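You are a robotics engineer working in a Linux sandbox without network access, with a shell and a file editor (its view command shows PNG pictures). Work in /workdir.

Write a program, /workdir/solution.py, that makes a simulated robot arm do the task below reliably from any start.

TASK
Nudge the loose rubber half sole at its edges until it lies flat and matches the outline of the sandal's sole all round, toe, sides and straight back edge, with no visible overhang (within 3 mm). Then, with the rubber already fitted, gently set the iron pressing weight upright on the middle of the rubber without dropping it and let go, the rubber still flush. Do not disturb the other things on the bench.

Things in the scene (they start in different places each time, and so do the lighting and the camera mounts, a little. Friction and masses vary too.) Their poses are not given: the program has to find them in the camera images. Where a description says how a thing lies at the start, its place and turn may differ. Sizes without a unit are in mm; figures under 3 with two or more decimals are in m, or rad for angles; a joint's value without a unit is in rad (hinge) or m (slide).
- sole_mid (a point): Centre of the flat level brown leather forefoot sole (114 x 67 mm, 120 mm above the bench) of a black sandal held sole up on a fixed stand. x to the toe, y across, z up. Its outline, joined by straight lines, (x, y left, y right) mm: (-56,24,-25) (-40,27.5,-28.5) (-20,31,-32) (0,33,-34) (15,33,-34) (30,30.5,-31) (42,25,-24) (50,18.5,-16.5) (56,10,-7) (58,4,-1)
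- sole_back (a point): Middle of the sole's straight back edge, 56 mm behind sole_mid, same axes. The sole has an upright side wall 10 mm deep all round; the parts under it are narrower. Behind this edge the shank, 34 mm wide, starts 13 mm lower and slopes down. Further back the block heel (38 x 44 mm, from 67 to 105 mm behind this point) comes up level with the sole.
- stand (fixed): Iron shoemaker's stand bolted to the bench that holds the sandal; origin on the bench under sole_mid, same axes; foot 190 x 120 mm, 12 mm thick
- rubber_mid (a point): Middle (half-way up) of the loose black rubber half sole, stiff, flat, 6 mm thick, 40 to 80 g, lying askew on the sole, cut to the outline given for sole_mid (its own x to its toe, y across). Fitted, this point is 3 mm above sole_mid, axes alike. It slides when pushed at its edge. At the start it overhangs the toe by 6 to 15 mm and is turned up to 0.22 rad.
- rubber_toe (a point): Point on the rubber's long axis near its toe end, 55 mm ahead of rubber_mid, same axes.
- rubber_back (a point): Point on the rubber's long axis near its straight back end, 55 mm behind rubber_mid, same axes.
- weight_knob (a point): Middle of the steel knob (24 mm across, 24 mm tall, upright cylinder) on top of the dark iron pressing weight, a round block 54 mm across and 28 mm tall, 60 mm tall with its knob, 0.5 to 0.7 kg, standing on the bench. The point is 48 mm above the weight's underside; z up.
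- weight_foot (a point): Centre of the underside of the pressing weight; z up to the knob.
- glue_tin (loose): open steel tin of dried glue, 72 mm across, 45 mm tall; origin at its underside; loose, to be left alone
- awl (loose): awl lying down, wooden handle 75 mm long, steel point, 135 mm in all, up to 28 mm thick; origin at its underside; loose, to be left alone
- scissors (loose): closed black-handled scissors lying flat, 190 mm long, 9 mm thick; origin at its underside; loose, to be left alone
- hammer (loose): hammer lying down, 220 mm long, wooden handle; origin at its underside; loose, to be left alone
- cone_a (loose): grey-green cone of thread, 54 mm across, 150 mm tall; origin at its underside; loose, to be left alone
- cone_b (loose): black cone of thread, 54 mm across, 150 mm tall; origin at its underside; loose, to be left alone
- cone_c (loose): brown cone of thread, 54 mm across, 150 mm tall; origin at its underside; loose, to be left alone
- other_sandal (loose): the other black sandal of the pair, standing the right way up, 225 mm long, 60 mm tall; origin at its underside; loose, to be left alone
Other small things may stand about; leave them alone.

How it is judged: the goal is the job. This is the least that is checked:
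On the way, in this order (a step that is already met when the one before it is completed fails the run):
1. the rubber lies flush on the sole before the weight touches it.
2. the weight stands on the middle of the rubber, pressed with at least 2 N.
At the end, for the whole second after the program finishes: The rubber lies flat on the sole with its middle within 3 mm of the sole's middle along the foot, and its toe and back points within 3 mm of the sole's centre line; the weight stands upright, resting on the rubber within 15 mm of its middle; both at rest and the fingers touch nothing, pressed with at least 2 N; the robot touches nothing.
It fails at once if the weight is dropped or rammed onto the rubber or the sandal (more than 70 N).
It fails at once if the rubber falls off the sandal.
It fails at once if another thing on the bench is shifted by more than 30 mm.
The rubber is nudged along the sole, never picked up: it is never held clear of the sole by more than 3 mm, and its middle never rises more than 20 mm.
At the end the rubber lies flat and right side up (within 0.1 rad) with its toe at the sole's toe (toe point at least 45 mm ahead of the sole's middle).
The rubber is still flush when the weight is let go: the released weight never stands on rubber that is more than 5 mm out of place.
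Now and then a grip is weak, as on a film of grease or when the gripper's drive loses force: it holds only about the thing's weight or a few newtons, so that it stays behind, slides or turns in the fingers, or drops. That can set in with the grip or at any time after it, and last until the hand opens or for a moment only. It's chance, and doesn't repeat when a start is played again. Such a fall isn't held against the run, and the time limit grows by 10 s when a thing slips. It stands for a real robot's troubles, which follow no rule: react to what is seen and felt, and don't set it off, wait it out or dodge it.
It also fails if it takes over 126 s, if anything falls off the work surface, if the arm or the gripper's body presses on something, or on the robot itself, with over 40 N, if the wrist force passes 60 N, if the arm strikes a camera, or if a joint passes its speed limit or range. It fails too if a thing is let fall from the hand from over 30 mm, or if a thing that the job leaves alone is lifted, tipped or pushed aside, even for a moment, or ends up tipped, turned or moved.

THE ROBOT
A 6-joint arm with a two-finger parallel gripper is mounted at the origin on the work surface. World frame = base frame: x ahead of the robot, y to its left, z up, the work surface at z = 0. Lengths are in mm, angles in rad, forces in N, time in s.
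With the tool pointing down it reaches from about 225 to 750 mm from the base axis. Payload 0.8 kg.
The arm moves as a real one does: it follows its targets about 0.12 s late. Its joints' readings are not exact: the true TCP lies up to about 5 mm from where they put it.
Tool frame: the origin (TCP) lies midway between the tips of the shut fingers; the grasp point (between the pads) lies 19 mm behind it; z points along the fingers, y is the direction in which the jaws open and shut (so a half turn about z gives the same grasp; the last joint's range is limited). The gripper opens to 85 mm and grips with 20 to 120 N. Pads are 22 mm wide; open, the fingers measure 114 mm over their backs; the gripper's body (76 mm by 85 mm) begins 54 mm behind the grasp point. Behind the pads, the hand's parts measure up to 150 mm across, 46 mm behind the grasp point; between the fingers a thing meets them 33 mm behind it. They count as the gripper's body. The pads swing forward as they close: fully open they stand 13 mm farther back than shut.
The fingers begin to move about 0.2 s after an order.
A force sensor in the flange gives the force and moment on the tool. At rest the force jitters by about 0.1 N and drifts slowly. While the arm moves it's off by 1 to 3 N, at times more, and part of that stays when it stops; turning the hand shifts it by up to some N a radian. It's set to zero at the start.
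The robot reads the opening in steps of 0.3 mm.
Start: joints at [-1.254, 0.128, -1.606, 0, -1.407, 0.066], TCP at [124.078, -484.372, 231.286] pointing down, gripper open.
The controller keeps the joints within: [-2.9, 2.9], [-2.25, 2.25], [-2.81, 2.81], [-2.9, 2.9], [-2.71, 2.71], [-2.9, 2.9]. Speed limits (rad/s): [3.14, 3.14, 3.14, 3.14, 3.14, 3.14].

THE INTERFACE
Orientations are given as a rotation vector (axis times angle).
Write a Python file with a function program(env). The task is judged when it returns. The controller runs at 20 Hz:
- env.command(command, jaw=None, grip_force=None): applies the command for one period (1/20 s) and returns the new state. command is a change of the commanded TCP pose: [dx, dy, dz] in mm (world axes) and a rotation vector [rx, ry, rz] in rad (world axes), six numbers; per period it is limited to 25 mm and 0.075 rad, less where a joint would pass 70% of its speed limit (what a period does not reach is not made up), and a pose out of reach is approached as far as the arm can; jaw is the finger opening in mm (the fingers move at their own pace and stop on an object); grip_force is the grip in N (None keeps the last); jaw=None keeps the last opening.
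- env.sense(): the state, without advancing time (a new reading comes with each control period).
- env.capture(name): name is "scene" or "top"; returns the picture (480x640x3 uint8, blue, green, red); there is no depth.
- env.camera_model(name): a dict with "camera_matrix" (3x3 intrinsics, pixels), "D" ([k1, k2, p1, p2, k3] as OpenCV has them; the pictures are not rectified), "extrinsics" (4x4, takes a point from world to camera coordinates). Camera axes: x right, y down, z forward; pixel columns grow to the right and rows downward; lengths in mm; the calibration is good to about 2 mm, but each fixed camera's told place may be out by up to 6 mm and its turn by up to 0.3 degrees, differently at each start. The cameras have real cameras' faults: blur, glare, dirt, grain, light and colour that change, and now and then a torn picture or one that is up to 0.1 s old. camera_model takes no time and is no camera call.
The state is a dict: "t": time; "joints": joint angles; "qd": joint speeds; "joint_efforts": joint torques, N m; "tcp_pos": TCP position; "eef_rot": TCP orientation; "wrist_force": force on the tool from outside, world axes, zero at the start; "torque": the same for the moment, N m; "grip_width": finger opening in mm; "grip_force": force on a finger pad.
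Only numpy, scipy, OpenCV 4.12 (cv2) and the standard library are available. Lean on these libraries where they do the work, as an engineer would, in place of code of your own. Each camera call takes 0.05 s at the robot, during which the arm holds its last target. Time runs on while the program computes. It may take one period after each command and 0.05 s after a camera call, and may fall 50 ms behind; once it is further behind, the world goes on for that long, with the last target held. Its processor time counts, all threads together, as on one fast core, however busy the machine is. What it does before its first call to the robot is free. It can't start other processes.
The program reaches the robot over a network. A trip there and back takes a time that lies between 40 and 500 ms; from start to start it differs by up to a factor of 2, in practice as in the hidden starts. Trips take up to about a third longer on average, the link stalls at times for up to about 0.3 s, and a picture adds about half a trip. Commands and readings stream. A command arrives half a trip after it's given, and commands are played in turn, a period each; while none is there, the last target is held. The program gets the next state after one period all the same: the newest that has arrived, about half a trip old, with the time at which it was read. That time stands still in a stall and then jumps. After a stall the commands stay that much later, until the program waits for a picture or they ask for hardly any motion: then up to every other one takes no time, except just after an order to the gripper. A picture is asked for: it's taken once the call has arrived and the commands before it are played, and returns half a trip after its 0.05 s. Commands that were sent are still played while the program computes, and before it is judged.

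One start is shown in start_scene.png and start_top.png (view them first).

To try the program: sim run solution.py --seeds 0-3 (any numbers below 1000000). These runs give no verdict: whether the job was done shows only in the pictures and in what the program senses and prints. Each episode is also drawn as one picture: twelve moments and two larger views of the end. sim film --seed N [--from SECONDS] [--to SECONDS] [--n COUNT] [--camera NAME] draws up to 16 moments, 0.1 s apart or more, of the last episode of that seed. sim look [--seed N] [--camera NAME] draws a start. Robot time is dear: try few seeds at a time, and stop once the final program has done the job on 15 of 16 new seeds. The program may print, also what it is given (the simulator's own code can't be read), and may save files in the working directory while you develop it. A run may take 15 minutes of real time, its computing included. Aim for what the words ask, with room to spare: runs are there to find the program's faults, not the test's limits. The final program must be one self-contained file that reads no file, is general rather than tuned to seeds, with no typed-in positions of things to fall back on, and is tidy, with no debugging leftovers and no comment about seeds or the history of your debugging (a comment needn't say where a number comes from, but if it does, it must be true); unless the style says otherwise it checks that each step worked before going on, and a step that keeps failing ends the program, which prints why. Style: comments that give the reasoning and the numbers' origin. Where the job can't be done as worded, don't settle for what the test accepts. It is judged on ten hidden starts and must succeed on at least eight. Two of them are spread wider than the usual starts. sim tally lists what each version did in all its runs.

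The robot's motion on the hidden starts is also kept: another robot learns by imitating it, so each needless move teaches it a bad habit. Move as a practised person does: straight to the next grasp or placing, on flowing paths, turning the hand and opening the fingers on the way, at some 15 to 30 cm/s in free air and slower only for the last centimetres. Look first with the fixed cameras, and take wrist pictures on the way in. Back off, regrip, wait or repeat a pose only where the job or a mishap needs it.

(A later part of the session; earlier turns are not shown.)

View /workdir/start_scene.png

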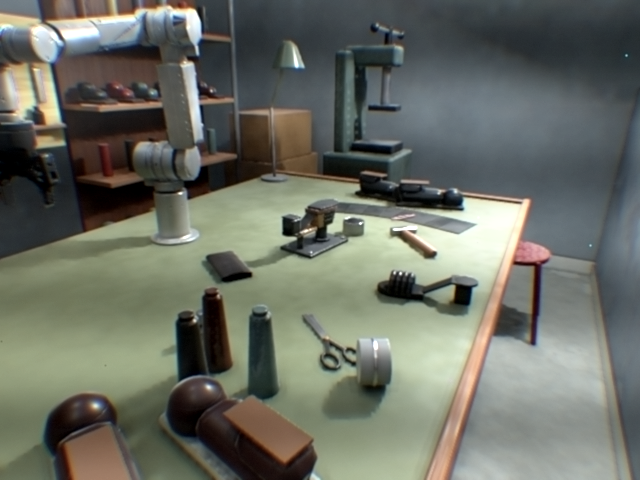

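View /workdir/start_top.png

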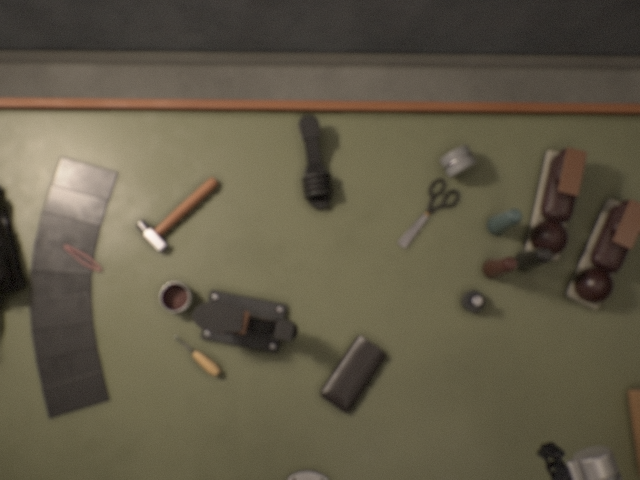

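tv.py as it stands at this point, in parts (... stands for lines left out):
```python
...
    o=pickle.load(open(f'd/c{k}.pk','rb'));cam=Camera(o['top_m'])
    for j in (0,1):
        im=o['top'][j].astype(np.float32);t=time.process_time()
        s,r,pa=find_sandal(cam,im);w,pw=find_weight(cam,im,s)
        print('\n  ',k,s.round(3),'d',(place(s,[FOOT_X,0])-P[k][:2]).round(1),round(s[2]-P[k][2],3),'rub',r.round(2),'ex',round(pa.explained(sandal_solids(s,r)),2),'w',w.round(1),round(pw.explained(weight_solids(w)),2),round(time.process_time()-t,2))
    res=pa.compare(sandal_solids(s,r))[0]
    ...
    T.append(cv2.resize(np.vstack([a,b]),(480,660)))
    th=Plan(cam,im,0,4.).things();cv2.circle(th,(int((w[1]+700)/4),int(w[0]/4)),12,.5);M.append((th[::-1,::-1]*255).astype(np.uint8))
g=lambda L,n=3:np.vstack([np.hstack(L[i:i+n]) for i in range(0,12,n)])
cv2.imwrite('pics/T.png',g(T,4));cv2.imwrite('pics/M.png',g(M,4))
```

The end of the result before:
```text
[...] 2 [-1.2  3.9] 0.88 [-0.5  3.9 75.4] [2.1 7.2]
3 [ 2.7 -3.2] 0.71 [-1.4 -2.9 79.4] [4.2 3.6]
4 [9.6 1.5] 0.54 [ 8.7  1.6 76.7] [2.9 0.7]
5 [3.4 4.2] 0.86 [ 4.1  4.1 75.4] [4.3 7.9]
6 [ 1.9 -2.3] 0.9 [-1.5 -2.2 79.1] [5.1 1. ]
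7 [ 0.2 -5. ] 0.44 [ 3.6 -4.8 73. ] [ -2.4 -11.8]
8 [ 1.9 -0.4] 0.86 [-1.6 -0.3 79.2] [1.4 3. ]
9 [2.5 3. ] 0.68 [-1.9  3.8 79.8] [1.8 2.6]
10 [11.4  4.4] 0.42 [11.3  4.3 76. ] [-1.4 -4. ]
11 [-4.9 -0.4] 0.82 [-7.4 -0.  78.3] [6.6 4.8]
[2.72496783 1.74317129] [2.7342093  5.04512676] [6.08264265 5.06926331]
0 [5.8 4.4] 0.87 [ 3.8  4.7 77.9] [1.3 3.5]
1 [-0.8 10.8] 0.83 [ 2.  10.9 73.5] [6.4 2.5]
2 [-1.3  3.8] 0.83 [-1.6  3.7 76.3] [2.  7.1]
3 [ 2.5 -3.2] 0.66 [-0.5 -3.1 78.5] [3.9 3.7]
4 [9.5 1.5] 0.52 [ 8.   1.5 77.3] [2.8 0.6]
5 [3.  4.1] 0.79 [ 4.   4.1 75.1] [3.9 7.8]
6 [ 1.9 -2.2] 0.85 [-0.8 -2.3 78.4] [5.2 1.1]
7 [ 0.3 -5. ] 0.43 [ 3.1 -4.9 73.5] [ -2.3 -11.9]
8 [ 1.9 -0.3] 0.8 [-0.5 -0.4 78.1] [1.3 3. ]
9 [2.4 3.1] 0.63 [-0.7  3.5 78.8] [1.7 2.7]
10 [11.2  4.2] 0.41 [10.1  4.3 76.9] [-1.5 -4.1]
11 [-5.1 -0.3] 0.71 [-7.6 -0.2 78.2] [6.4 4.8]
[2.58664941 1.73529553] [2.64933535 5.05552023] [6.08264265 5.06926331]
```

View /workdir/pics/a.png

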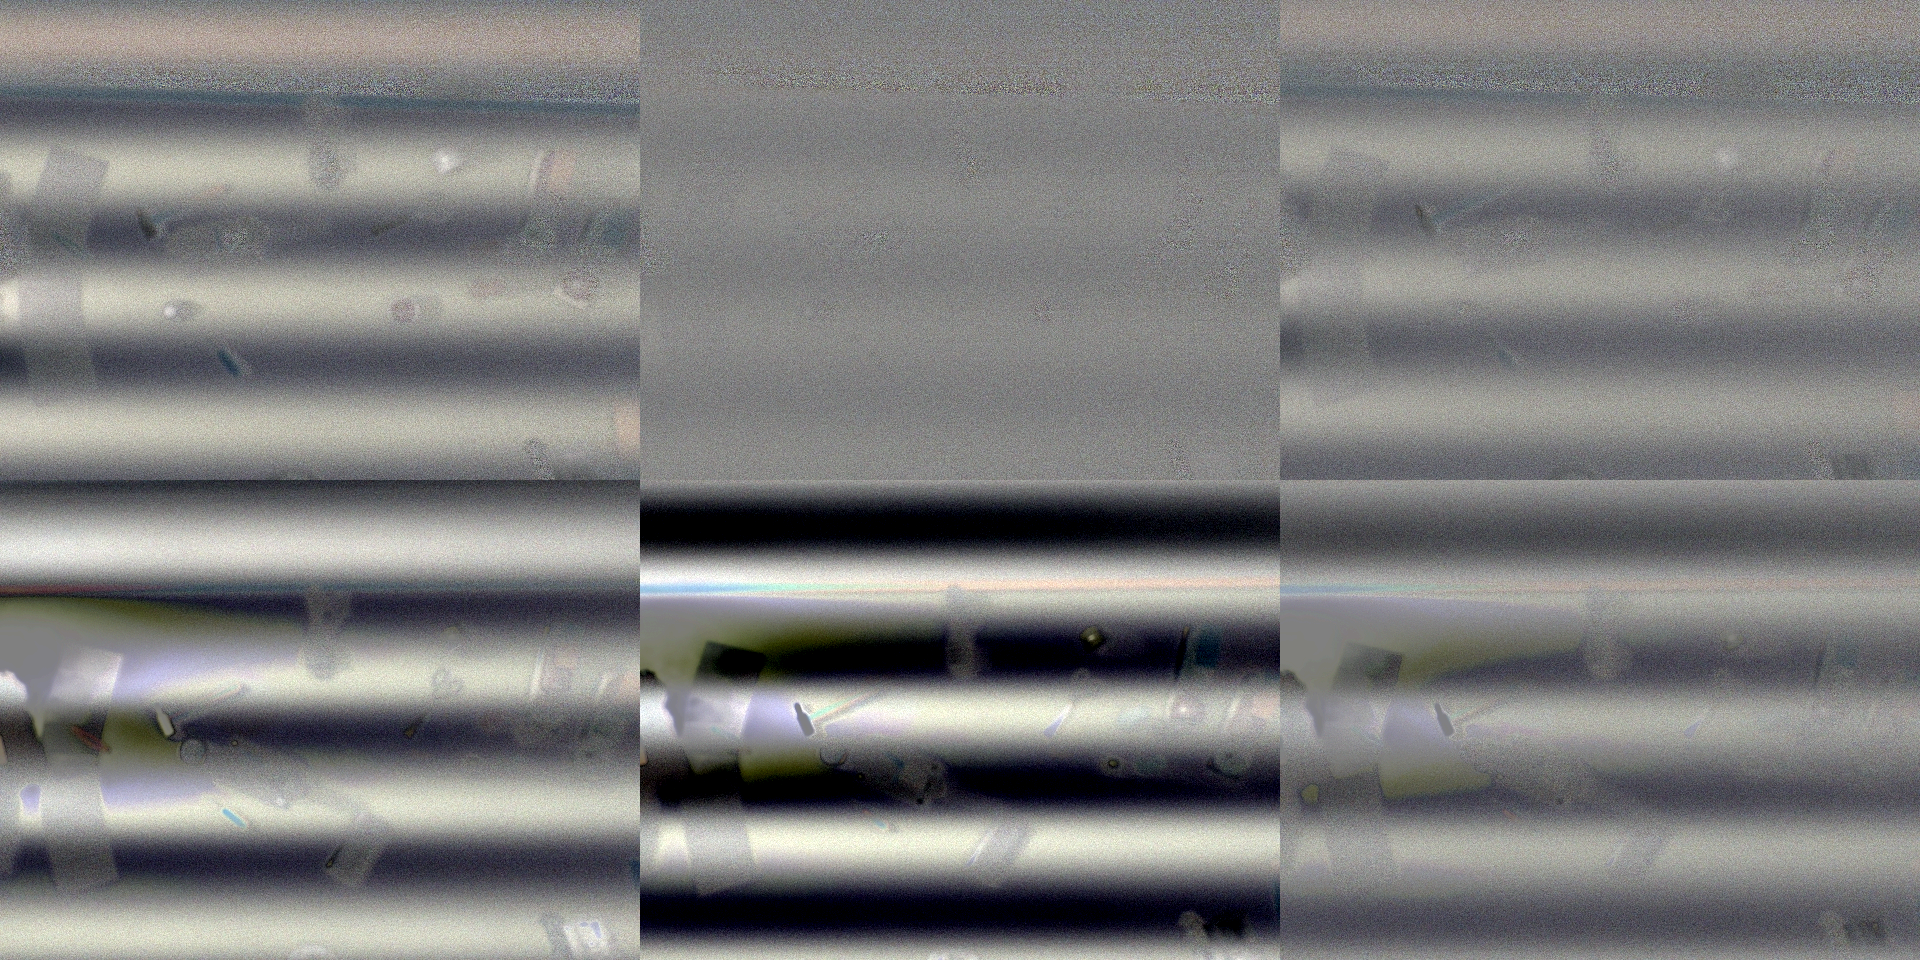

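```bash
cd /workdir; cat > solution.py <<'E'
"""Fit a loose rubber half sole to a sandal's sole, then stand the pressing weight on it.

The top camera finds the sandal, the rubber and the weight, but it places them only to several
millimetres. The accuracy comes from the sole's own side wall: a pad that reaches down past the
rubber pushes the rubber's edge until the wall stops it, and there the two are flush.

  1. Pinch the back end: swings it in, and tells where the sole really is.
  2. Close on the toe's shoulders and slide them back against the wall.
  3. Pinch the back end again: lying forward, the tapered rubber still had play in step 1.
  4. Check the fit in a picture, take the weight by its knob and set it down by feel.

Lengths are in mm, angles in rad, forces in N and times in s.
"""
from collections import deque

import cv2
import numpy as np
from scipy.optimize import least_squares
from scipy.spatial import cKDTree
from scipy.spatial.transform import Rotation

# ------------------------------------------------------------------ the things
# From the task sheet, in the sole's frame (x to the toe, y to its left).
STATIONS = np.array([(-56, 24, -25), (-40, 27.5, -28.5), (-20, 31, -32), (0, 33, -34),
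                     (15, 33, -34), (30, 30.5, -31), (42, 25, -24), (50, 18.5, -16.5),
                     (56, 10, -7), (58, 4, -1)])
OUTLINE = np.vstack([STATIONS[:, [0, 2]], STATIONS[::-1, [0, 1]]])
BACK_X = -56.0
WALL_Z, SOLE_Z, RUBBER_Z = 110.0, 120.0, 126.0
KNOB_R, KNOB_TOP, BLOCK_R, BLOCK_TOP = 12.0, 60.0, 27.0, 28.0
# Measured in rectified top pictures: the stand's foot is centred 35 mm behind sole_mid, its
# bolts lie 80 mm along and 45 mm across from that centre, and the arm's base flange looks
# 78.5 mm in radius.
FOOT_X = -35.0
BOLTS = [(FOOT_X + x, y) for x in (-80, 80) for y in (-45, 45)]
FLANGE_R = 78.5

# ------------------------------------------------------------------ the robot
PERIOD = 0.05
REACH = (225.0, 750.0)
OPEN, PAD_HALF = 85.0, 11.0
FAST, NEAR = 280.0, 70.0    # mm/s in free air and over the last centimetres
ACCEL = 700.0               # mm/s^2; under 0.5 N of inertia on the weight
TIP_Z = 111.0               # pad tips: on the 10 mm wall even if the arm is 5 mm high
HOP_Z = 142.0               # pad tips when passing over the rubber
CRUISE_Z = 175.0            # lowest point of hand or load in transit; the cones are 150 tall
GRASP_Z = 37.0              # pad tips at the knob: 9 mm over the block, covering the knob
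NUDGE_GRIP, CARRY_GRIP = 20.0, 60.0
FLUSH = 2.4                 # the job's 3 mm, less the picture's error
TRIES = 3


class Failure(Exception):
    """A step that cannot be made to work; the message says why."""


class Miss(Exception):
    """A step that went wrong once and may be tried again."""


def rot2(angle):
    c, s = np.cos(angle), np.sin(angle)
    return np.array([[c, -s], [s, c]])


def wrap(angle):
    return (angle + np.pi) % (2 * np.pi) - np.pi


def place(pose, points):
    """Points given in the frame pose = (x, y, yaw), expressed in that frame's parent."""
    return np.asarray(points, float) @ rot2(pose[2]).T + pose[:2]


def box(x0, x1, half):
    return np.array([(x0, -half), (x1, -half), (x1, half), (x0, half)], float)


def disc(centre, radius, n=12):
    a = np.arange(n) * 2 * np.pi / n
    return np.asarray(centre, float) + radius * np.c_[np.cos(a), np.sin(a)]


def prism(points, *heights):
    return np.vstack([np.c_[points, np.broadcast_to(z, len(points))] for z in heights])


def rim(polygon, n=10):
    """Points all along a polygon's edges."""
    return np.linspace(polygon, np.roll(polygon, -1, 0), n, endpoint=False).reshape(-1, 2)


def width_at(x):
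    return np.interp(x, STATIONS[:, 0], STATIONS[:, 1] - STATIONS[:, 2])


def middle_at(x):
    return np.interp(x, STATIONS[:, 0], STATIONS[:, 1:].mean(1))


def station_of(width, front):
    """The x at which the outline has this width, on its front or its rear taper."""
    x = STATIONS[:3:-1, 0] if front else STATIONS[:4, 0]
    return np.interp(width, width_at(x), x)


def misfit(rubber):
    """The worst of: the rubber's shift along the sole, and its toe's and back's shift across."""
    return max(abs(rubber[0]), *np.abs(place(rubber, [(55, 0), (-55, 0)])[:, 1]))


# ------------------------------------------------------------------ vision
class Camera:
    def __init__(self, model):
        self.K, self.D = np.asarray(model["camera_matrix"]), np.asarray(model["D"])
        E = np.asarray(model["extrinsics"])
        self.R, self.t = E[:3, :3], E[:3, 3]

    def project(self, points):
        """World points to pixels; this lens has radial distortion only."""
        p = np.asarray(points, float) @ self.R.T + self.t
        n = p[..., :2] / p[..., 2:]
        r2 = (n * n).sum(-1, keepdims=True)
        n = n * (1 + r2 * (self.D[0] + r2 * (self.D[1] + r2 * self.D[4])))
        return n * self.K[[0, 1], [0, 1]] + self.K[:2, 2]


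class Plan:
    """The picture resampled onto a level plane, as a map with x and y as row and column."""
    ORIGIN, SIZE = (0.0, -700.0), (880, 1400)

    def __init__(self, camera, picture, z, cell):
        axes = [o + np.arange(0, n, cell) for o, n in zip(self.ORIGIN, self.SIZE)]
        self.xy = np.stack(np.meshgrid(*axes, indexing="ij"), -1)
        pixels = camera.project(np.dstack([self.xy, np.full(self.xy.shape[:2], z)]))
        self.image = cv2.remap(cv2.GaussianBlur(picture, (0, 0), 1.0), pixels.astype(np.float32),
                               None, cv2.INTER_LINEAR, borderMode=cv2.BORDER_REPLICATE)
        self.cell = cell
        radius = np.hypot(self.xy[..., 0], self.xy[..., 1])
        in_view = ((pixels > 12) & (pixels < np.array(picture.shape[1::-1]) - 12)).all(-1)
        self.searched = in_view & (radius > REACH[0]) & (radius < REACH[1] + 30)

    def against_bench(self):
        """Log ratios to the bench nearby: of greenness, of blueness and of brightness."""
        b, g, r = cv2.split(np.log(cv2.GaussianBlur(self.image, (0, 0), 0.8) + 8))
        ratios = []
        for layer, gain in ((g - 0.6 * r - 0.4 * b, 400), (b - r, 200), (g - np.median(g), 80)):
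            # Most of any 400 mm square is bare bench, so a median that wide finds its colour.
            as_bytes = np.clip(128 + gain * layer, 0, 255).astype(np.uint8)
            bench = cv2.medianBlur(as_bytes, 2 * int(200 / self.cell) + 1)
            ratios.append(layer - (bench.astype(np.float32) - 128) / gain)
        return ratios

    def peaks(self, score, count, apart):
        """The best few separate maxima of score within the arm's reach, as map indices."""
        size = 2 * int(apart / self.cell) + 1
        tops = (score == cv2.dilate(score, np.ones((size, size), np.uint8))) & self.searched
        return [tuple(i) for i in np.argwhere(tops)[np.argsort(-score[tops])[:count]]]


class Patch:
    """Fits flat-coloured convex solids to a cut-out of the picture.

    A pixel is 2.3 mm and the blur is wider still, so single edges are too coarse for a 3 mm
    job; a blurred drawing compared with all the pixels at once is not. The solids' colours
    are solved for, as the light changes from start to start.
    """
    SMOOTH = 0.8    # px, applied against grain
    BLUR = 1.75     # px, the top camera's blur together with that smoothing
    SHADING = 5.0   # px; anything smoother than this is taken for lighting and removed
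    # Brightness and two hues; hue counts for more because shadows change it less.
    CHANNELS = np.array([[0.33, 0.33, 0.33], [-0.8, 2.0, -1.2], [-1.2, 0, 1.2]], np.float32).T

    def __init__(self, camera, picture, solids, margin, colours=None):
        """colours, from an earlier picture, stand in for layers that now hardly show."""
        self.camera = camera
        pixels = camera.project(np.vstack([s for layer in solids for s in layer]))
        self.low = np.maximum(pixels.min(0) - margin, 0).astype(int)
        high = np.minimum(pixels.max(0) + margin, picture.shape[1::-1]).astype(int)
        image = picture[self.low[1]:high[1], self.low[0]:high[0]]
        image = cv2.GaussianBlur(image * (100 / image.mean()), (0, 0), self.SMOOTH)
        self.shape = image.shape[:2]
        self.target = self.detail(image @ self.CHANNELS)
        self.weight = np.ones((len(self.target), 1), np.float32)
        self.prior, self.trust = (0.0, 0.02) if colours is None else (colours, 5.0)

    def detail(self, image):
        image = image - cv2.GaussianBlur(image, (0, 0), self.SHADING)
        return image.reshape(-1, image.shape[2])

    def cover(self, solid):
        """Share of each pixel that the solid covers, smooth in the solid's position."""
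        hull = cv2.convexHull((self.camera.project(solid) - self.low).astype(np.float32))[:, 0]
        edge = np.roll(hull, -1, 0) - hull
        normal = edge[:, ::-1] * np.float32([1, -1]) / np.hypot(*edge.T)[:, None]
        x0, y0 = np.maximum(hull.min(0) - 1, 0).astype(int)
        x1, y1 = np.minimum(hull.max(0) + 2, self.shape[::-1]).astype(int)
        cover = np.zeros(self.shape, np.float32)
        if x1 > x0 and y1 > y0:
            across = normal[:, :1] * np.arange(x0, x1, dtype=np.float32)
            down = normal[:, 1:] * np.arange(y0, y1, dtype=np.float32)
            down -= (normal * hull).sum(1)[:, None]
            outside = (down[:, :, None] + across[:, None, :]).max(0)
            cover[y0:y1, x0:x1] = np.clip(0.5 - outside, 0, 1)
        return cover

    def compare(self, solids):
        """Residual and colours (relative to the bench) for layers listed from the bottom up."""
        free, seen = 1.0, []
        for layer in solids[::-1]:
            cover = np.max([self.cover(s) for s in layer], 0)
            seen.insert(0, cover * free)
            free = free * (1 - cover)
        basis = self.detail(cv2.GaussianBlur(np.dstack(seen), (0, 0), self.BLUR))
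        weighted = basis * self.weight ** 2
        colours = np.linalg.solve(weighted.T @ basis + self.trust * np.eye(len(seen)),
                                  weighted.T @ self.target + self.trust * self.prior)
        return self.target - basis @ colours.astype(np.float32), colours

    def explained(self, solids):
        """Share of the cut-out's detail that the drawing accounts for."""
        return 1 - float((self.compare(solids)[0] ** 2).sum() / (self.target ** 2).sum())

    def fit(self, draw, guess, steps, rounds=3):
        """Least squares over draw's parameters, down-weighting shadow edges and neighbours."""
        guess, steps = np.asarray(guess, float), np.asarray(steps, float)

        def residual(p):
            return (self.compare(draw(guess + p * steps))[0] * self.weight).ravel().astype(float)

        def jacobian(p):
            here = residual(p)
            return np.stack([residual(p + d) - here for d in np.eye(len(p))], 1)

        p = np.zeros(len(guess))
        for _ in range(rounds):
            # MINPACK scales its first step by the start value, so that must not be tiny.
            start = p + 10
            p = least_squares(lambda q: residual(q - 10), start, lambda q: jacobian(q - 10),
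                              method="lm", max_nfev=4).x - 10
            miss = (self.compare(draw(guess + p * steps))[0] ** 2).sum(1).reshape(self.shape)
            miss = cv2.GaussianBlur(miss, (0, 0), 1.5).reshape(-1, 1)
            self.weight = 1 / np.sqrt(1 + miss / (3 * np.median(miss) + 1e-6))
        return guess + p * steps


def sandal_solids(sole, rubber):
    """The stand, sandal and rubber in layers of one colour; rubber is relative to sole."""
    def solid(points, *heights):
        return prism(place(sole, points), *heights)

    foot = box(FOOT_X - 95, FOOT_X + 95, 60)
    heel = np.array([(-123, -22), (-123, 22), (-150, 22), (-161, 10), (-161, -10), (-150, -22)])
    return [
        # The foot's own shadow, on whichever sides it falls, would otherwise pull the fit.
        *[[solid(foot + shift, 0)] for shift in ((-7, 0), (7, 0), (0, -7), (0, 7))],
        [solid(foot, 0, 12)],
        *[[solid(disc(bolt, 7, 8), 15)] for bolt in BOLTS],
        # The stand's brown arm, the shank and the heel; heights off the sheet are by eye.
        [solid(box(-123, BACK_X, 17), 62)],
        [solid(box(-123, BACK_X, 17), np.array([76, 107, 107, 76])), solid(disc((-148, 0), 23), 72)],
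        [solid(heel, 76, SOLE_Z)],
        [solid(heel, SOLE_Z)],
        [solid(OUTLINE, WALL_Z, SOLE_Z)],
        [solid(OUTLINE, SOLE_Z)],
        [solid(place(rubber, OUTLINE), SOLE_Z, RUBBER_Z)],
    ]


def weight_solids(xy):
    return [[prism(disc(xy, BLOCK_R, 16), 0, BLOCK_TOP)],
            [prism(disc(xy, KNOB_R), KNOB_TOP - 24, KNOB_TOP)],
            [prism(disc(xy, KNOB_R), KNOB_TOP)]]


def flange_solids(xy):
    return [[prism(disc(xy, FLANGE_R, 48), 0, 10)], [prism(disc(xy, 52, 24), 10, 60)]]


class Eye:
    """The top camera. (The scene camera is coarser here and often cannot see the weight.)"""

    def __init__(self, env):
        self.env = env
        self.camera = Camera(env.camera_model("top"))
        self.picture = self.sole = self.colours = None

    def look(self, count=1):
        """Averaging a few pictures cuts the grain."""
        self.picture = np.mean([self.env.capture("top") for _ in range(count)], 0, np.float32)

    def anchor(self):
        """Shift the camera so that the arm's base flange appears at the origin.

        The told mount can put things over 10 mm out, more than the open jaws have to spare.
        """
        if self.camera.project((FLANGE_R - 15, 0, 10))[1] > self.picture.shape[0]:
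            return
        hue = (self.picture + 5) / (self.picture.mean(2, keepdims=True) + 5)    # shadow-free
        patch = Patch(self.camera, hue, flange_solids((0, 0)), 12)
        xy = patch.fit(flange_solids, (0, 0), (0.4, 0.4))
        if patch.explained(flange_solids(xy)) > 0.25 and np.hypot(*xy) < 20:
            self.camera.t = self.camera.t + self.camera.R[:, :2] @ xy

    def find_sandal(self):
        """Find the sole (x, y, yaw) and return the rubber's pose on it."""
        plan = Plan(self.camera, self.picture, 12.0, 5.0)
        green = plan.against_bench()[0]
        things = np.clip(green / np.percentile(green, 6), 0, 1).astype(np.float32)
        grid = np.stack(np.meshgrid(*[np.arange(-27, 28) * plan.cell] * 2, indexing="ij"), -1)
        yaws = np.arange(0, np.pi, np.pi / 24)
        scores = []
        for yaw in yaws:
            # The foot is a 190 x 120 block with bare bench along both long sides.
            along, across = np.abs(grid @ rot2(yaw)).transpose(2, 0, 1)
            inside = (along < 95) & (across < 60)
            beside = (along < 115) & (across < 80) & (across > 30) & ~inside
            kernel = inside / inside.sum() - beside / beside.sum()
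            scores.append(cv2.filter2D(things, -1, kernel.astype(np.float32)))
        scores = np.array(scores)

        typical = np.array([10.0, 0, 0])    # the middle of the told range of overhangs
        trials = []
        for i in plan.peaks(scores.max(0), 4, 60):
            for turn in (0, np.pi):
                yaw = yaws[scores[:, i[0], i[1]].argmax()] + turn
                sole = np.r_[plan.xy[i] - rot2(yaw) @ (FOOT_X, 0), yaw]
                patch = Patch(self.camera, self.picture, sandal_solids(sole, typical), 10)
                sole = patch.fit(lambda p: sandal_solids(p, typical), sole, (1, 1, 0.01), 1)
                trials.append((patch.explained(sandal_solids(sole, typical)), sole, patch))
            # Other things on the bench scored up to about 0.3, the sandal from about 0.4.
            if max(t[0] for t in trials) > 0.5:
                break
        _, sole, patch = max(trials, key=lambda t: t[0])
        p = patch.fit(lambda p: sandal_solids(p[:3], p[3:]), np.r_[sole, typical],
                      (0.4, 0.4, 0.004, 0.4, 0.4, 0.008))
        solids = sandal_solids(p[:3], p[3:])
        if patch.explained(solids) < 0.3 or misfit(p[3:]) > 35:
            raise Miss("the sandal with its rubber is not in the picture")
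        self.sole, self.colours = p[:3], patch.compare(solids)[1]
        return p[3:]

    def find_rubber(self):
        """The rubber's pose on the sole found earlier."""
        def draw(rubber):
            return sandal_solids(self.sole, rubber)

        patch = Patch(self.camera, self.picture, draw(np.zeros(3)), 10, self.colours)
        rubber = patch.fit(draw, np.zeros(3), (0.4, 0.4, 0.008))
        if misfit(rubber) > 35:
            raise Failure("the rubber is no longer on the sole")
        return rubber

    def find_weight(self):
        """Where the weight stands: a bright knob on a dark round block."""
        plan = Plan(self.camera, self.picture, KNOB_TOP, 3.0)
        light = np.log(plan.image.mean(2) + 8)
        spots = cv2.GaussianBlur(light, (0, 0), 2.0) - cv2.GaussianBlur(light, (0, 0), 5.0)
        bolts = self.camera.project(prism(place(self.sole, BOLTS), 15))
        trials = []
        for i in plan.peaks(spots, 30, 15):
            xy = plan.xy[i]
            if np.hypot(*(bolts - self.camera.project((*xy, KNOB_TOP))).T).min() < 4:
                continue
            patch = Patch(self.camera, self.picture, weight_solids(xy), 5)
            block, _, knob = patch.compare(weight_solids(xy))[1][:, 0]
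            if block < 0 and knob > 0.7 * block:
                trials.append((patch.explained(weight_solids(xy)), xy, patch))
        # Other bright spots scored up to about 0.5, the weight from about 0.7.
        score, xy, patch = max(trials, key=lambda t: t[0], default=(0, None, None))
        if score < 0.55:
            raise Miss("no upright weight is in the picture")
        return patch.fit(weight_solids, xy, (0.4, 0.4))

    def neighbours(self, weight):
        """Points near the weight where something stands, relative to the weight."""
        plan = Plan(self.camera, self.picture, 0.0, 4.0)
        green, blue, light = plan.against_bench()
        # Off the bench's hue, or darker than a shadow; the opening removes grain.
        taken = (green < 0.6 * np.percentile(green, 6)) | (blue > 0.16) | (light < -0.95)
        taken = cv2.morphologyEx(taken.astype(np.uint8), cv2.MORPH_OPEN, np.ones((4, 4), np.uint8))
        points = plan.xy[taken > 0]
        own = cv2.convexHull(self.camera.project(np.vstack(sum(weight_solids(weight), [])))
                             .astype(np.float32))
        points = points[np.hypot(*(points - weight).T) < 130]
        pixels = self.camera.project(prism(points, 0))
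        other = np.array([cv2.pointPolygonTest(own, tuple(p), True) < -4 for p in pixels], bool)
        return np.vstack([points[other], place(self.sole, rim(OUTLINE, 3))]) - weight

    def hides_sole(self, tcp, yaw):
        """Would the arm stand between the camera and the sole? Its sizes are generous guesses."""
        xy, z = tcp[:2], tcp[2]
        arm = [prism(place((*xy, yaw), box(-20, 20, 70)), z + 40, z + 110),
               prism(disc(xy, 45), z + 70, z + 350),
               np.vstack([prism(disc(xy, 55), z + 330), prism(disc(0.3 * xy, 65), 550, 720)])]
        hulls = [cv2.convexHull(self.camera.project(s).astype(np.float32))
                 for s in (prism(place(self.sole, OUTLINE * 1.15), SOLE_Z), *arm)]
        return any(cv2.intersectConvexConvex(hulls[0], h)[0] > 0 for h in hulls[1:])


# ------------------------------------------------------------------ motion
def pointing_down(yaw, lean=0.0):
    """Tool x at azimuth yaw, the jaws across it; lean tips the wrist towards tool -x."""
    return Rotation.from_euler("ZYX", (yaw, -lean, np.pi))


def standback(opening):
    """How far the pad tips stand behind the TCP: an arc that gives the told 13 mm when open."""
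    return 13.0 * (opening / OPEN) ** 2.4


def smoothstep(u):
    u = np.clip(u, 0, 1)
    return u * u * (3 - 2 * u)


class Arm:
    """Streams poses. Readings trail commands by about half a second, so moves are planned
    whole and slow down wherever contact is due. The arm gives about 1 mm per 3 N, which makes
    the overshoot harmless at those speeds."""

    def __init__(self, env):
        self.env = env
        self.state = env.sense()
        self.pos = np.array(self.state["tcp_pos"], float)
        self.rot = Rotation.from_rotvec(self.state["eef_rot"])
        self.jaw, self.grip = OPEN, NUDGE_GRIP
        self.history = deque([self.state], 12)
        # The last joint's angle plus the hand's yaw, less the arm's azimuth, is constant.
        self.wrist_zero = self.state["joints"][5] + self.yaw - self.state["joints"][0]

    @property
    def yaw(self):
        return self.rot.as_euler("ZYX")[0]

    def wrist_angle(self, xy, yaw):
        return wrap(self.wrist_zero + np.arctan2(xy[1], xy[0]) - yaw)

    def turn_needed(self, xy, yaw):
        """How far the hand turns to have this yaw at xy; infinite if the wrist cannot."""
        carried = self.wrist_angle(self.pos, self.yaw) + wrap(
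            np.arctan2(xy[1], xy[0]) - np.arctan2(self.pos[1], self.pos[0]))
        turn = wrap(yaw - self.yaw)
        return abs(turn) if abs(carried - turn) < 2.7 else np.inf

    def tick(self, pos=None, rot=None, jaw=None):
        pos = self.pos if pos is None else np.asarray(pos, float)
        rot = self.rot if rot is None else rot
        self.jaw = self.jaw if jaw is None else float(jaw)
        step = np.r_[pos - self.pos, (rot * self.rot.inv()).as_rotvec()]
        self.state = self.env.command(step, self.jaw, self.grip)
        self.pos, self.rot = pos, rot
        if self.state["t"] > self.history[-1]["t"]:     # a stalled link repeats its reading
            self.history.append(self.state)

    def hold(self, seconds, until=None):
        for _ in range(round(seconds / PERIOD)):
            self.tick()
            if until and until():
                return True
        return False

    def recent(self, key, n=3):
        return np.array([s[key] for s in list(self.history)[-n:]])

    def force(self, n=3):
        return self.recent("wrist_force", n).mean(0)

    def gripping(self):
        """The jaws have come to rest against something, with force on the pads."""
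        return self.recent("grip_force").min() > 12 and np.ptp(self.recent("grip_width")) < 0.5

    def glide(self, legs, rot=None, jaw=None, until=None):
        """Follow legs of (point, speed, corner radius) in one flowing move.

        The hand turns and the jaws move along the leg that travels farthest sideways.
        Returns True if until() cut the move short, which brakes along the path.
        """
        corners = np.array([self.pos] + [leg[0] for leg in legs], float)
        spans = np.diff(corners, axis=0)
        lengths = np.maximum(np.linalg.norm(spans, axis=1), 1e-6)
        along = np.r_[0, np.cumsum(lengths)]
        s = np.linspace(0, along[-1], max(int(along[-1] * 2), 8))
        path = np.stack([np.interp(s, along, c) for c in corners.T], 1)
        limit = np.array([leg[1] for leg in legs], float)[np.searchsorted(along[1:-1], s)]
        for i in range(1, len(legs)):
            # Replace the corner by a parabola and take it within the acceleration limit.
            r = min(legs[i - 1][2], *(lengths[k] * (0.9 if k in (0, len(legs) - 1) else 0.5)
                                      for k in (i - 1, i)))
            bend = spans[i] / lengths[i] - spans[i - 1] / lengths[i - 1]
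            if r > 0:
                depth = np.maximum(r - np.abs(s - along[i]), 0)
                path += np.outer(depth ** 2 / (4 * r), bend)
                cap = np.sqrt(2 * r * ACCEL / max(np.linalg.norm(bend), 1e-6))
                limit[depth > 0] = np.minimum(limit[depth > 0], cap)

        rot0, jaw0 = self.rot, self.jaw
        turn = np.zeros(3) if rot is None else (rot * rot0.inv()).as_rotvec()
        main = np.hypot(spans[:, 0], spans[:, 1]).argmax()
        share = (s - along[main]) / lengths[main]
        turning = (share >= 0) & (share <= 1)
        # A smoothstep peaks at 1.5 times its mean rate; hold that under 1.3 rad/s (limit 1.5).
        limit[turning] = np.minimum(limit[turning],
                                    1.3 * lengths[main] / (1.5 * np.linalg.norm(turn) + 1e-6))
        limit[[0, -1]] = 0
        ramp = 2 * ACCEL * s
        speed = np.sqrt(np.maximum(np.minimum(
            np.minimum.accumulate(limit ** 2 - ramp) + ramp,
            np.minimum.accumulate((limit ** 2 + ramp)[::-1])[::-1] - ramp), 0))
        times = np.r_[0, np.cumsum(2 * np.diff(s) / (speed[1:] + speed[:-1]))]

        t, rate, stopped = 0.0, 1.0, False
        while t < times[-1] and rate > 0:
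            t += PERIOD * rate
            u = smoothstep(np.interp(t, times, share))
            self.tick([np.interp(t, times, c) for c in path.T],
                      Rotation.from_rotvec(turn * u) * rot0,
                      None if jaw is None else jaw0 + (jaw - jaw0) * u)
            stopped = stopped or bool(until and until())
            if stopped:
                rate -= 2 * ACCEL * PERIOD / max(np.interp(t, times, speed), 1)
        return stopped

    def travel(self, goal, height, rot=None, jaw=None, slow=25.0, radius=60.0, until=None):
        """Up to height, across, and down onto goal, the last `slow` mm at reduced speed."""
        legs = []
        if self.pos[2] < height - 5:
            legs.append(((*self.pos[:2], height), FAST, radius))
        legs.append(((*goal[:2], max(height, goal[2])), FAST, radius))
        if goal[2] < height - 1:
            legs.append((goal, FAST, 0))
        return self.glide(legs, rot, jaw, until)


# ------------------------------------------------------------------ the job
class Job:
    def __init__(self, env):
        self.arm, self.eye = Arm(env), Eye(env)
        self.offset = np.zeros(2)   # from where the camera puts things to where the arm feels them
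        self.felt = False
        self.weight = self.neighbours = None

    # -------- the sole's frame, as the arm knows it
    def at(self, x, y, z):
        return np.r_[place(self.eye.sole, (x, y)) + self.offset, z]

    def local(self, point):
        return (point[:2] - self.eye.sole[:2] - self.offset) @ rot2(self.eye.sole[2])

    def axis(self, i):
        return np.r_[rot2(self.eye.sole[2])[:, i], 0]

    # -------- fitting the rubber
    def straddle(self, x, y, jaw=OPEN, tip_z=TIP_Z):
        """Bring the pads down at (x, y) of the sole, the jaws across it."""
        arm = self.arm
        goal = self.at(x, y, tip_z - standback(jaw))
        yaw = min(self.eye.sole[2] + np.array([0, np.pi]), key=lambda a: arm.turn_needed(goal, a))
        nearby = np.hypot(*self.local(arm.pos)) < 110
        height = (HOP_Z if nearby else CRUISE_Z) - standback(jaw)
        # The corners are done before the tips are down at the rubber's level.
        if arm.travel(goal, height, pointing_down(yaw), jaw, radius=14 if nearby else 40,
                      until=lambda: arm.force(2)[2] > 15):
            raise Miss("a finger landed on the sandal")

    def between(self, rubber, keep):
        """The y that gives the open jaws most room around sole and rubber where keep(x)."""
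        points = np.vstack([rim(OUTLINE), place(rubber, rim(OUTLINE))])
        y = points[keep(points[:, 0]), 1]
        return (y.min() + y.max()) / 2

    def pinch(self, y, width):
        """Close gently on an expected width while moving onto the line y; return the width met."""
        arm = self.arm
        start, jaw0 = arm.pos, arm.jaw
        shift = (y - self.local(start)[1]) * self.axis(1)
        give = np.zeros(3)
        for i in range(1, 70):
            jaw = max(jaw0 - 45 * PERIOD * i, width - 14)
            if arm.state["grip_force"] > 3:
                # The fixed sole pulls the hand to its middle: follow rather than resist.
                give += 0.1 * np.dot(arm.state["tcp_pos"] - arm.pos, self.axis(1)) * self.axis(1)
            # Rise as the pads swing down, or they would drag the rubber's overhang down too.
            rise = standback(max(jaw, width)) - standback(jaw0)
            arm.tick(start + shift * smoothstep(i / 8) + give - (0, 0, rise), jaw=jaw)
            if jaw < width and arm.gripping():
                return arm.state["grip_width"]
        raise Miss("the jaws met nothing where the sole should be")

    def let_go(self, jaw=OPEN, pos=None):
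        """Open, and stay for the 0.2 s that the fingers take to begin."""
        self.arm.tick(pos, jaw=jaw)
        self.arm.hold(0.2)

    def pinch_back_end(self, edge):
        """Pinch the rear taper, where the pads' front edges touch, and learn the sole's place."""
        arm = self.arm
        width = self.pinch(middle_at(edge), width_at(edge))
        if not width_at(BACK_X) - 2 < width < width_at(0) + 2:
            raise Miss(f"the jaws closed to {width:.0f} mm on the sole's back end")
        x, y = self.local(arm.state["tcp_pos"])
        # The taper turns the width into a position; under load the width reads 1 mm small.
        touched = station_of(width + 1.0, front=False)
        along = 0.0 if self.felt else 0.8 * np.clip(x + PAD_HALF - touched, -12, 12)
        self.offset += rot2(self.eye.sole[2]) @ (along, y - middle_at(touched))
        self.felt = True
        self.let_go()

    def swing_back_end_in(self, rubber):
        """Returns the pose to expect of the rubber afterwards."""
        corner = place(rubber, OUTLINE[[0, -1]])[:, 0].max()
        edge = np.clip(corner + 10, -38, -22)
        self.straddle(edge - PAD_HALF, self.between(rubber, lambda x: x < edge + 5))
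        self.pinch_back_end(edge)
        # Pushed 35 mm behind its middle, a plate this size turns about a point 30 mm ahead of
        # it; the pad's corner does not slip, so the turn also works the rubber forward.
        pivot_y = place(rubber, (30, 0))[1]
        yaw = pivot_y / 65
        return np.array([rubber[0] + 20 * abs(yaw - rubber[2]), pivot_y - 30 * yaw, yaw])

    def push_to_wall(self, distance, direction):
        """Slide along the sole by about distance and on until its wall is felt; then ease off."""
        arm = self.arm
        free = arm.force()

        def walled():
            return np.dot(free - arm.force(2), direction) > 5

        start = arm.pos
        legs = [(start + direction * max(distance, 0.5), 25, 0),
                (start + direction * (max(distance, 0) + 10), 5, 0)]
        if not (arm.glide(legs, until=walled) or arm.hold(0.6, walled)):
            raise Miss("the sole's wall was not felt")
        # Unloaded first, the pads do not rake the rubber as they leave.
        pressed = np.dot(arm.pos - arm.state["tcp_pos"], direction)
        arm.glide([(arm.pos - direction * (pressed + 2), 40, 0)])

    def seat_toe(self, rubber):
        """Centre the toe between the pads' rear edges, then slide it back to the wall.

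        Centring comes first because one pad alone would push an off-centre toe too far. The
        shoulders' 27 degree stretch is used: there a pad's edge does not slip.
        """
        arm = self.arm
        shoulder = 35.0
        edge = max(rubber[0], 0) + shoulder
        self.straddle(edge + PAD_HALF, self.between(rubber, lambda x: x > edge - 5))
        width = self.pinch(middle_at(shoulder), width_at(shoulder))
        arm.tick(jaw=width + 0.6)     # guide the rubber, do not hold it
        self.push_to_wall(edge - station_of(width + 1.0, front=True), -self.axis(0))
        self.let_go()

    def push_forward(self, rubber):
        """Undo an overhang at the back: both pads on the straight edge, astride the shank."""
        x = place(rubber, OUTLINE[[0, -1]])[:, 0].min() - PAD_HALF - 6
        self.straddle(x, middle_at(BACK_X), jaw=38.0, tip_z=TIP_Z + 2)
        self.arm.hold(0.4)
        self.push_to_wall(BACK_X - PAD_HALF - x, self.axis(0))

    def fit_rubber(self, rubber):
        if not self.felt or abs(place(rubber, (-45, 0))[1]) > 3:
            rubber = self.swing_back_end_in(rubber)
        if rubber[0] < -1:
            self.push_forward(rubber)
            rubber = np.r_[0, rubber[1:]]
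        self.seat_toe(rubber)
        # The rubber is now straight enough for the open jaws to run back along its sides.
        edge = -36.0
        self.arm.glide([(self.at(edge - PAD_HALF, middle_at(edge), TIP_Z - standback(OPEN)), 150, 0)])
        self.pinch_back_end(edge)

    # -------- the weight
    def locate_weight(self):
        self.weight = self.eye.find_weight()
        self.neighbours = self.eye.neighbours(self.weight)

    def plan_grasp(self):
        """The hand's yaw and lean with room to spare and the least turning."""
        arm, near = self.arm, cKDTree(self.neighbours)
        # Seen from above: the linkages, 140 mm across with the jaws part open, and the body.
        shape = np.vstack([rim(box(-20, 20, 70), 6), disc((0, 0), 42, 24), disc((0, 0), 28, 16)])
        options = []
        for yaw in arm.yaw + np.arange(-18, 18) * np.pi / 18:
            if max(abs(arm.wrist_angle(xy, yaw)) for xy in (self.weight, self.eye.sole)) > 2.6:
                continue
            for lean in (0, -0.25, 0.25):
                # Leaning shifts the body, 60 mm above the knob, away from a close neighbour.
                room = near.query(place((0, 0, yaw), shape - (60 * lean, 0)))[0].min()
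                cost = 3 * arm.turn_needed(self.weight, yaw) + 30 * abs(lean) - min(room, 20)
                options.append((cost, yaw, lean))
        return min(options)[1:]

    def step_aside(self, xy, yaw):
        """The nearest place to xy, around the base, from which the arm leaves the sole in view."""
        for swing in sorted(np.arange(-10, 11) * 0.1, key=abs):
            spot = np.r_[rot2(swing) @ xy, CRUISE_Z]
            if not self.eye.hides_sole(spot, yaw):
                return spot
        raise Failure("the arm cannot get out of the camera's way")

    def check_fit(self):
        """The rubber's pose; a doubtful picture is checked against two more."""
        self.eye.look()
        rubber = self.eye.find_rubber()
        if misfit(rubber) > FLUSH:
            self.eye.look(2)
            rubber = self.eye.find_rubber()
        return rubber

    def go_to_weight(self):
        """Bring the open jaws around the knob, checking the fit on the way; returns the rubber's
        pose. If that is not flush the hand stays where the picture was taken."""
        arm = self.arm
        yaw, lean = self.plan_grasp()
        rot = pointing_down(yaw, lean)
        # The pads' middle, 11 mm behind the tips, goes on the knob's axis.
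        goal = np.r_[self.weight + self.offset, GRASP_Z + 11] + rot.apply((0, 0, 11))
        blocked = self.eye.hides_sole(goal, yaw)
        if blocked:
            arm.travel(self.step_aside(goal[:2], yaw), CRUISE_Z, rot)
            rubber = self.check_fit()
            if misfit(rubber) > FLUSH:
                return rubber
        if arm.travel(goal, CRUISE_Z, rot, 56.0, until=lambda: arm.force(2)[2] > 15):
            raise Miss("a finger landed on the weight")
        return rubber if blocked else self.check_fit()

    def carry_weight(self):
        """Grip the knob, carry the weight over and set it down."""
        arm = self.arm
        arm.hold(0.1)
        empty = arm.force()[2]
        arm.grip = CARRY_GRIP
        arm.tick(jaw=14.0)
        if not arm.hold(2.0, arm.gripping) or abs(arm.state["grip_width"] - 2 * KNOB_R) > 3:
            raise Miss(f"the jaws closed to {arm.state['grip_width']:.0f} mm, not on the knob")
        taken = np.array(arm.state["tcp_pos"])
        hang = taken[2]                                     # the weight's underside below the TCP
        goal = self.at(0, 0, RUBBER_Z + hang) + np.r_[arm.rot.apply((0, 0, 11))[:2], 0]

        def lost():
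            """The jaws have shut, or less than half the lightest weight hangs in them."""
            aloft = arm.recent("tcp_pos", 8)[:, 2].min() > hang + 15
            return arm.state["grip_width"] < 19 or (aloft and empty - arm.force(8)[2] < 2)

        if arm.travel(goal + (0, 0, 12), CRUISE_Z + hang - 5, radius=45, until=lost):
            raise Miss("the weight slipped out of the fingers")

        def landed():
            return arm.force(2)[2] > empty - 1

        legs = [(goal + (0, 0, 3), 20, 0), (goal - (0, 0, 8), 7, 0)]
        if not (arm.glide(legs, until=landed) or arm.hold(0.6, landed)) or arm.state["grip_width"] < 19:
            raise Miss("the weight was not felt to land on the rubber")
        self.let_go(56.0, np.r_[arm.pos[:2], arm.state["tcp_pos"][2]])
        if not arm.hold(1.5, lambda: arm.state["grip_width"] > 40):
            raise Failure("the jaws do not open")
        arm.glide([(arm.pos + (0, 0, 60), 200, 0)])

    # -------- the whole
    def survey(self):
        for _ in range(TRIES):
            self.eye.look(2)
            try:
                self.eye.anchor()
                rubber = self.eye.find_sandal()
                self.locate_weight()
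                return rubber
            except Miss as miss:
                reason = miss
        raise Failure(reason)

    def recover(self):
        """Open, rise clear and look at the sole and the weight afresh."""
        arm = self.arm
        self.let_go(max(arm.jaw, 56.0) if arm.grip == CARRY_GRIP else OPEN)
        arm.grip = NUDGE_GRIP
        arm.travel(self.step_aside(arm.pos[:2], arm.yaw), CRUISE_Z, radius=20)
        rubber = self.check_fit()
        self.locate_weight()
        return rubber

    def run(self):
        rubber = self.survey()
        fits = misses = 0
        while True:
            try:
                if misfit(rubber) > FLUSH:
                    fits += 1
                    if fits > TRIES:
                        raise Failure(f"the rubber stays {misfit(rubber):.1f} mm out of place")
                    self.fit_rubber(rubber)
                rubber = self.go_to_weight()
                if misfit(rubber) <= FLUSH:
                    return self.carry_weight()
            except Miss as miss:
                misses += 1
                if misses > TRIES:
                    raise Failure(miss) from None
                print(f"Trying again: {miss}.")
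                rubber = self.recover()


def program(env):
    try:
        Job(env).run()
        print("Done: the rubber is flush and the weight stands on it.")
    except (Failure, Miss) as failure:
        print(f"Stopped: {failure}.")
E
python3 - <<'E'
s=open('/workdir/solution.py').read()
s=s.replace("""    def travel(self, goal, height, rot=None, jaw=None, slow=25.0, radius=60.0, until=None):
        \"\"\"Up to height, across, and down onto goal, the last `slow` mm at reduced speed.\"\"\"""","""    def travel(self, goal, height, rot=None, jaw=None, radius=60.0, until=None):
        \"\"\"Up to height, across, and down onto goal, slowly over the last 20 mm.\"\"\"""")
s=s.replace("""            legs.append((goal, FAST, 0))
        return self.glide(legs, rot, jaw, until)""","""            legs.append((goal, FAST, 0))
        return self.glide(legs, rot, jaw, until, careful=20.0 if goal[2] < height - 1 else 0.0)""")
s=s.replace("def glide(self, legs, rot=None, jaw=None, until=None):","def glide(self, legs, rot=None, jaw=None, until=None, careful=0.0):")
s=s.replace("        limit[[0, -1]] = 0\n","        limit[s > s[-1] - careful] = np.minimum(limit[s > s[-1] - careful], NEAR)\n        limit[[0, -1]] = 0\n")
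open('/workdir/solution.py','w').write(s)
E
cat > tail.py <<'E'

# ---- development wrapper
import pickle,sys
np.set_printoptions(suppress=True,precision=2,linewidth=200)
LOG=[];PICS=[];TAG=['']
def _wrap(cls,name,show=True):
    f=getattr(cls,name)
    def g(self,*a,**k):
        old=TAG[0];TAG[0]=name
        try: r=f(self,*a,**k)
        finally: TAG[0]=old
        if show:
            j=JOB[0];print(f"{j.arm.state['t']:5.1f} {name}",np.array(r) if r is not None else '', (f"off {j.offset@rot2(j.eye.sole[2])} tcp {j.local(j.arm.state['tcp_pos'])} F {j.arm.force()}" if cls is Job else ''))
        return r
    setattr(cls,name,g)
for n in('pinch','push_to_wall','swing_back_end_in','plan_grasp','step_aside','carry_weight','push_forward'):_wrap(Job,n)
for n in('straddle','go_to_weight','recover','let_go'):_wrap(Job,n,False)
for n in('find_sandal','find_rubber','find_weight'):_wrap(Eye,n)
_t=Arm.tick
def tick(self,*a,**k):
    _t(self,*a,**k);LOG.append((TAG[0],self.pos,self.jaw,self.state))
Arm.tick=tick
_l=Eye.look
def look(self,*a):
    _l(self,*a);PICS.append(self.picture.astype(np.uint8))
Eye.look=look
JOB=[]
def program(env):
    j=Job(env);JOB.append(j);t0=j.eye.camera.t.copy()
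    try: j.run();print('DONE',j.arm.state['t'])
    except (Failure,Miss) as e: print('STOPPED',e)
    sc=env.capture('scene')
    print('sole',j.eye.sole,'ring',j.eye.camera.R.T@(j.eye.camera.t-t0),'offw',j.offset)
    j.arm.travel(np.r_[rot2(-.9)@j.eye.sole[:2]*.7,270],270);j.eye.look(2)
    name=f'r/{int(j.eye.sole[0])}_{int(j.eye.sole[1])}.pk';print(name)
    pickle.dump((j.eye.sole,j.offset,LOG,PICS,sc,env.capture('scene'),vars(j.eye.camera),env.camera_model('scene'),j.eye.colours),open(name,'wb'))
E
mkdir -p r; cat > tv.py <<'E'
import pickle,time
from solution import *
M=[]
class E:
    def __init__(s,o):s.o=o;s.i=0
    def camera_model(s,n):return s.o[n+'_m']
    def capture(s,n):s.i+=1;return s.o[n][s.i%4]
    def sense(s):return s.o['s']
for k in range(12):
    j=Job(E(pickle.load(open(f'd/c{k}.pk','rb'))));t=time.process_time();r=j.survey();t=time.process_time()-t
    j.arm.pos=j.at(-47,0,100);j.arm.rot=pointing_down(j.eye.sole[2]-np.pi)
    yaw,lean=j.plan_grasp();r2=j.eye.find_rubber()
    print(k,j.eye.sole.round(2),r.round(2),r2.round(2),j.weight.round(1),round(wrap(yaw-j.arm.yaw),2),lean,j.eye.hides_sole(np.r_[j.weight,37],yaw),round(t,1))
    im=j.eye.picture.astype(np.uint8).copy();c=j.eye.camera
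    for p in c.project(prism(j.neighbours+j.weight,0)):im[int(p[1]),int(p[0])]=(0,0,255)
    cv2.polylines(im,[c.project(prism(place((*j.weight,yaw),box(-20,20,70)),0)).astype(np.int32)],True,(255,0,0))
    x,y=c.project((*j.weight,0)).astype(int);M.append(cv2.resize(im[y-70:y+70,x-70:x+70],None,fx=3,fy=3))
cv2.imwrite('pics/M.png',np.vstack([np.hstack(M[i:i+4]) for i in(0,4,8)]))
E
OMP_NUM_THREADS=1 OPENBLAS_NUM_THREADS=1 python3 tv.py
```

View /workdir/pics/M.png

```text
0 [580.09 225.81   1.43] [ 9.76 -3.74 -0.06] [ 9.83 -3.79 -0.06] [441.  393.2] 0.0 0 False 1.7
1 [617.36 -82.57   1.77] [ 8.66  5.21 -0.15] [ 8.64  5.18 -0.15] [571.4 268.6] -0.7 0 False 1.8
2 [640.9  131.73   1.21] [ 8.96 -2.69 -0.13] [ 8.94 -2.7  -0.13] [ 525.3 -313.4] 0.0 0 False 1.8
3 [561.81  94.41   1.2 ] [ 7.85 -7.58 -0.12] [ 7.76 -7.59 -0.12] [536.5 439.9] 0.17 0 False 1.7
4 [621.21  76.76   1.23] [ 9.14  2.62 -0.2 ] [ 9.11  2.6  -0.2 ] [484.1 371.1] 0.0 0 False 1.9
5 [569.14 169.55   1.37] [ 5.75  0.79 -0.23] [ 5.73  0.81 -0.23] [442.5 406. ] 0.0 0 False 1.9
6 [619.63 128.87   1.28] [7.58 4.94 0.16] [7.59 4.94 0.16] [506.5 249.8] 0.0 0 False 1.9
7 [508.99 148.42   1.46] [11.69  0.29 -0.06] [11.75  0.33 -0.06] [527.2 418.1] 0.0 0 False 1.9
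8 [588.09 234.73   1.78] [10.7  -1.67 -0.04] [10.65 -1.66 -0.04] [430.8 300.1] 0.0 0 False 2.8
9 [426.33 119.5    1.69] [ 8.73  0.53 -0.01] [ 8.74  0.52 -0.01] [372.2 256.5] 0.0 0 False 1.9
10 [654.54 -55.52   1.77] [10.55  6.11  0.18] [10.54  6.11  0.18] [505.  286.5] 0.0 0 False 3.1
11 [505.9  167.56   1.18] [12.11  6.69 -0.14] [ 5.55  6.78 -0.2 ] [ 506.8 -388.5] 0.0 0 False 3.1
```

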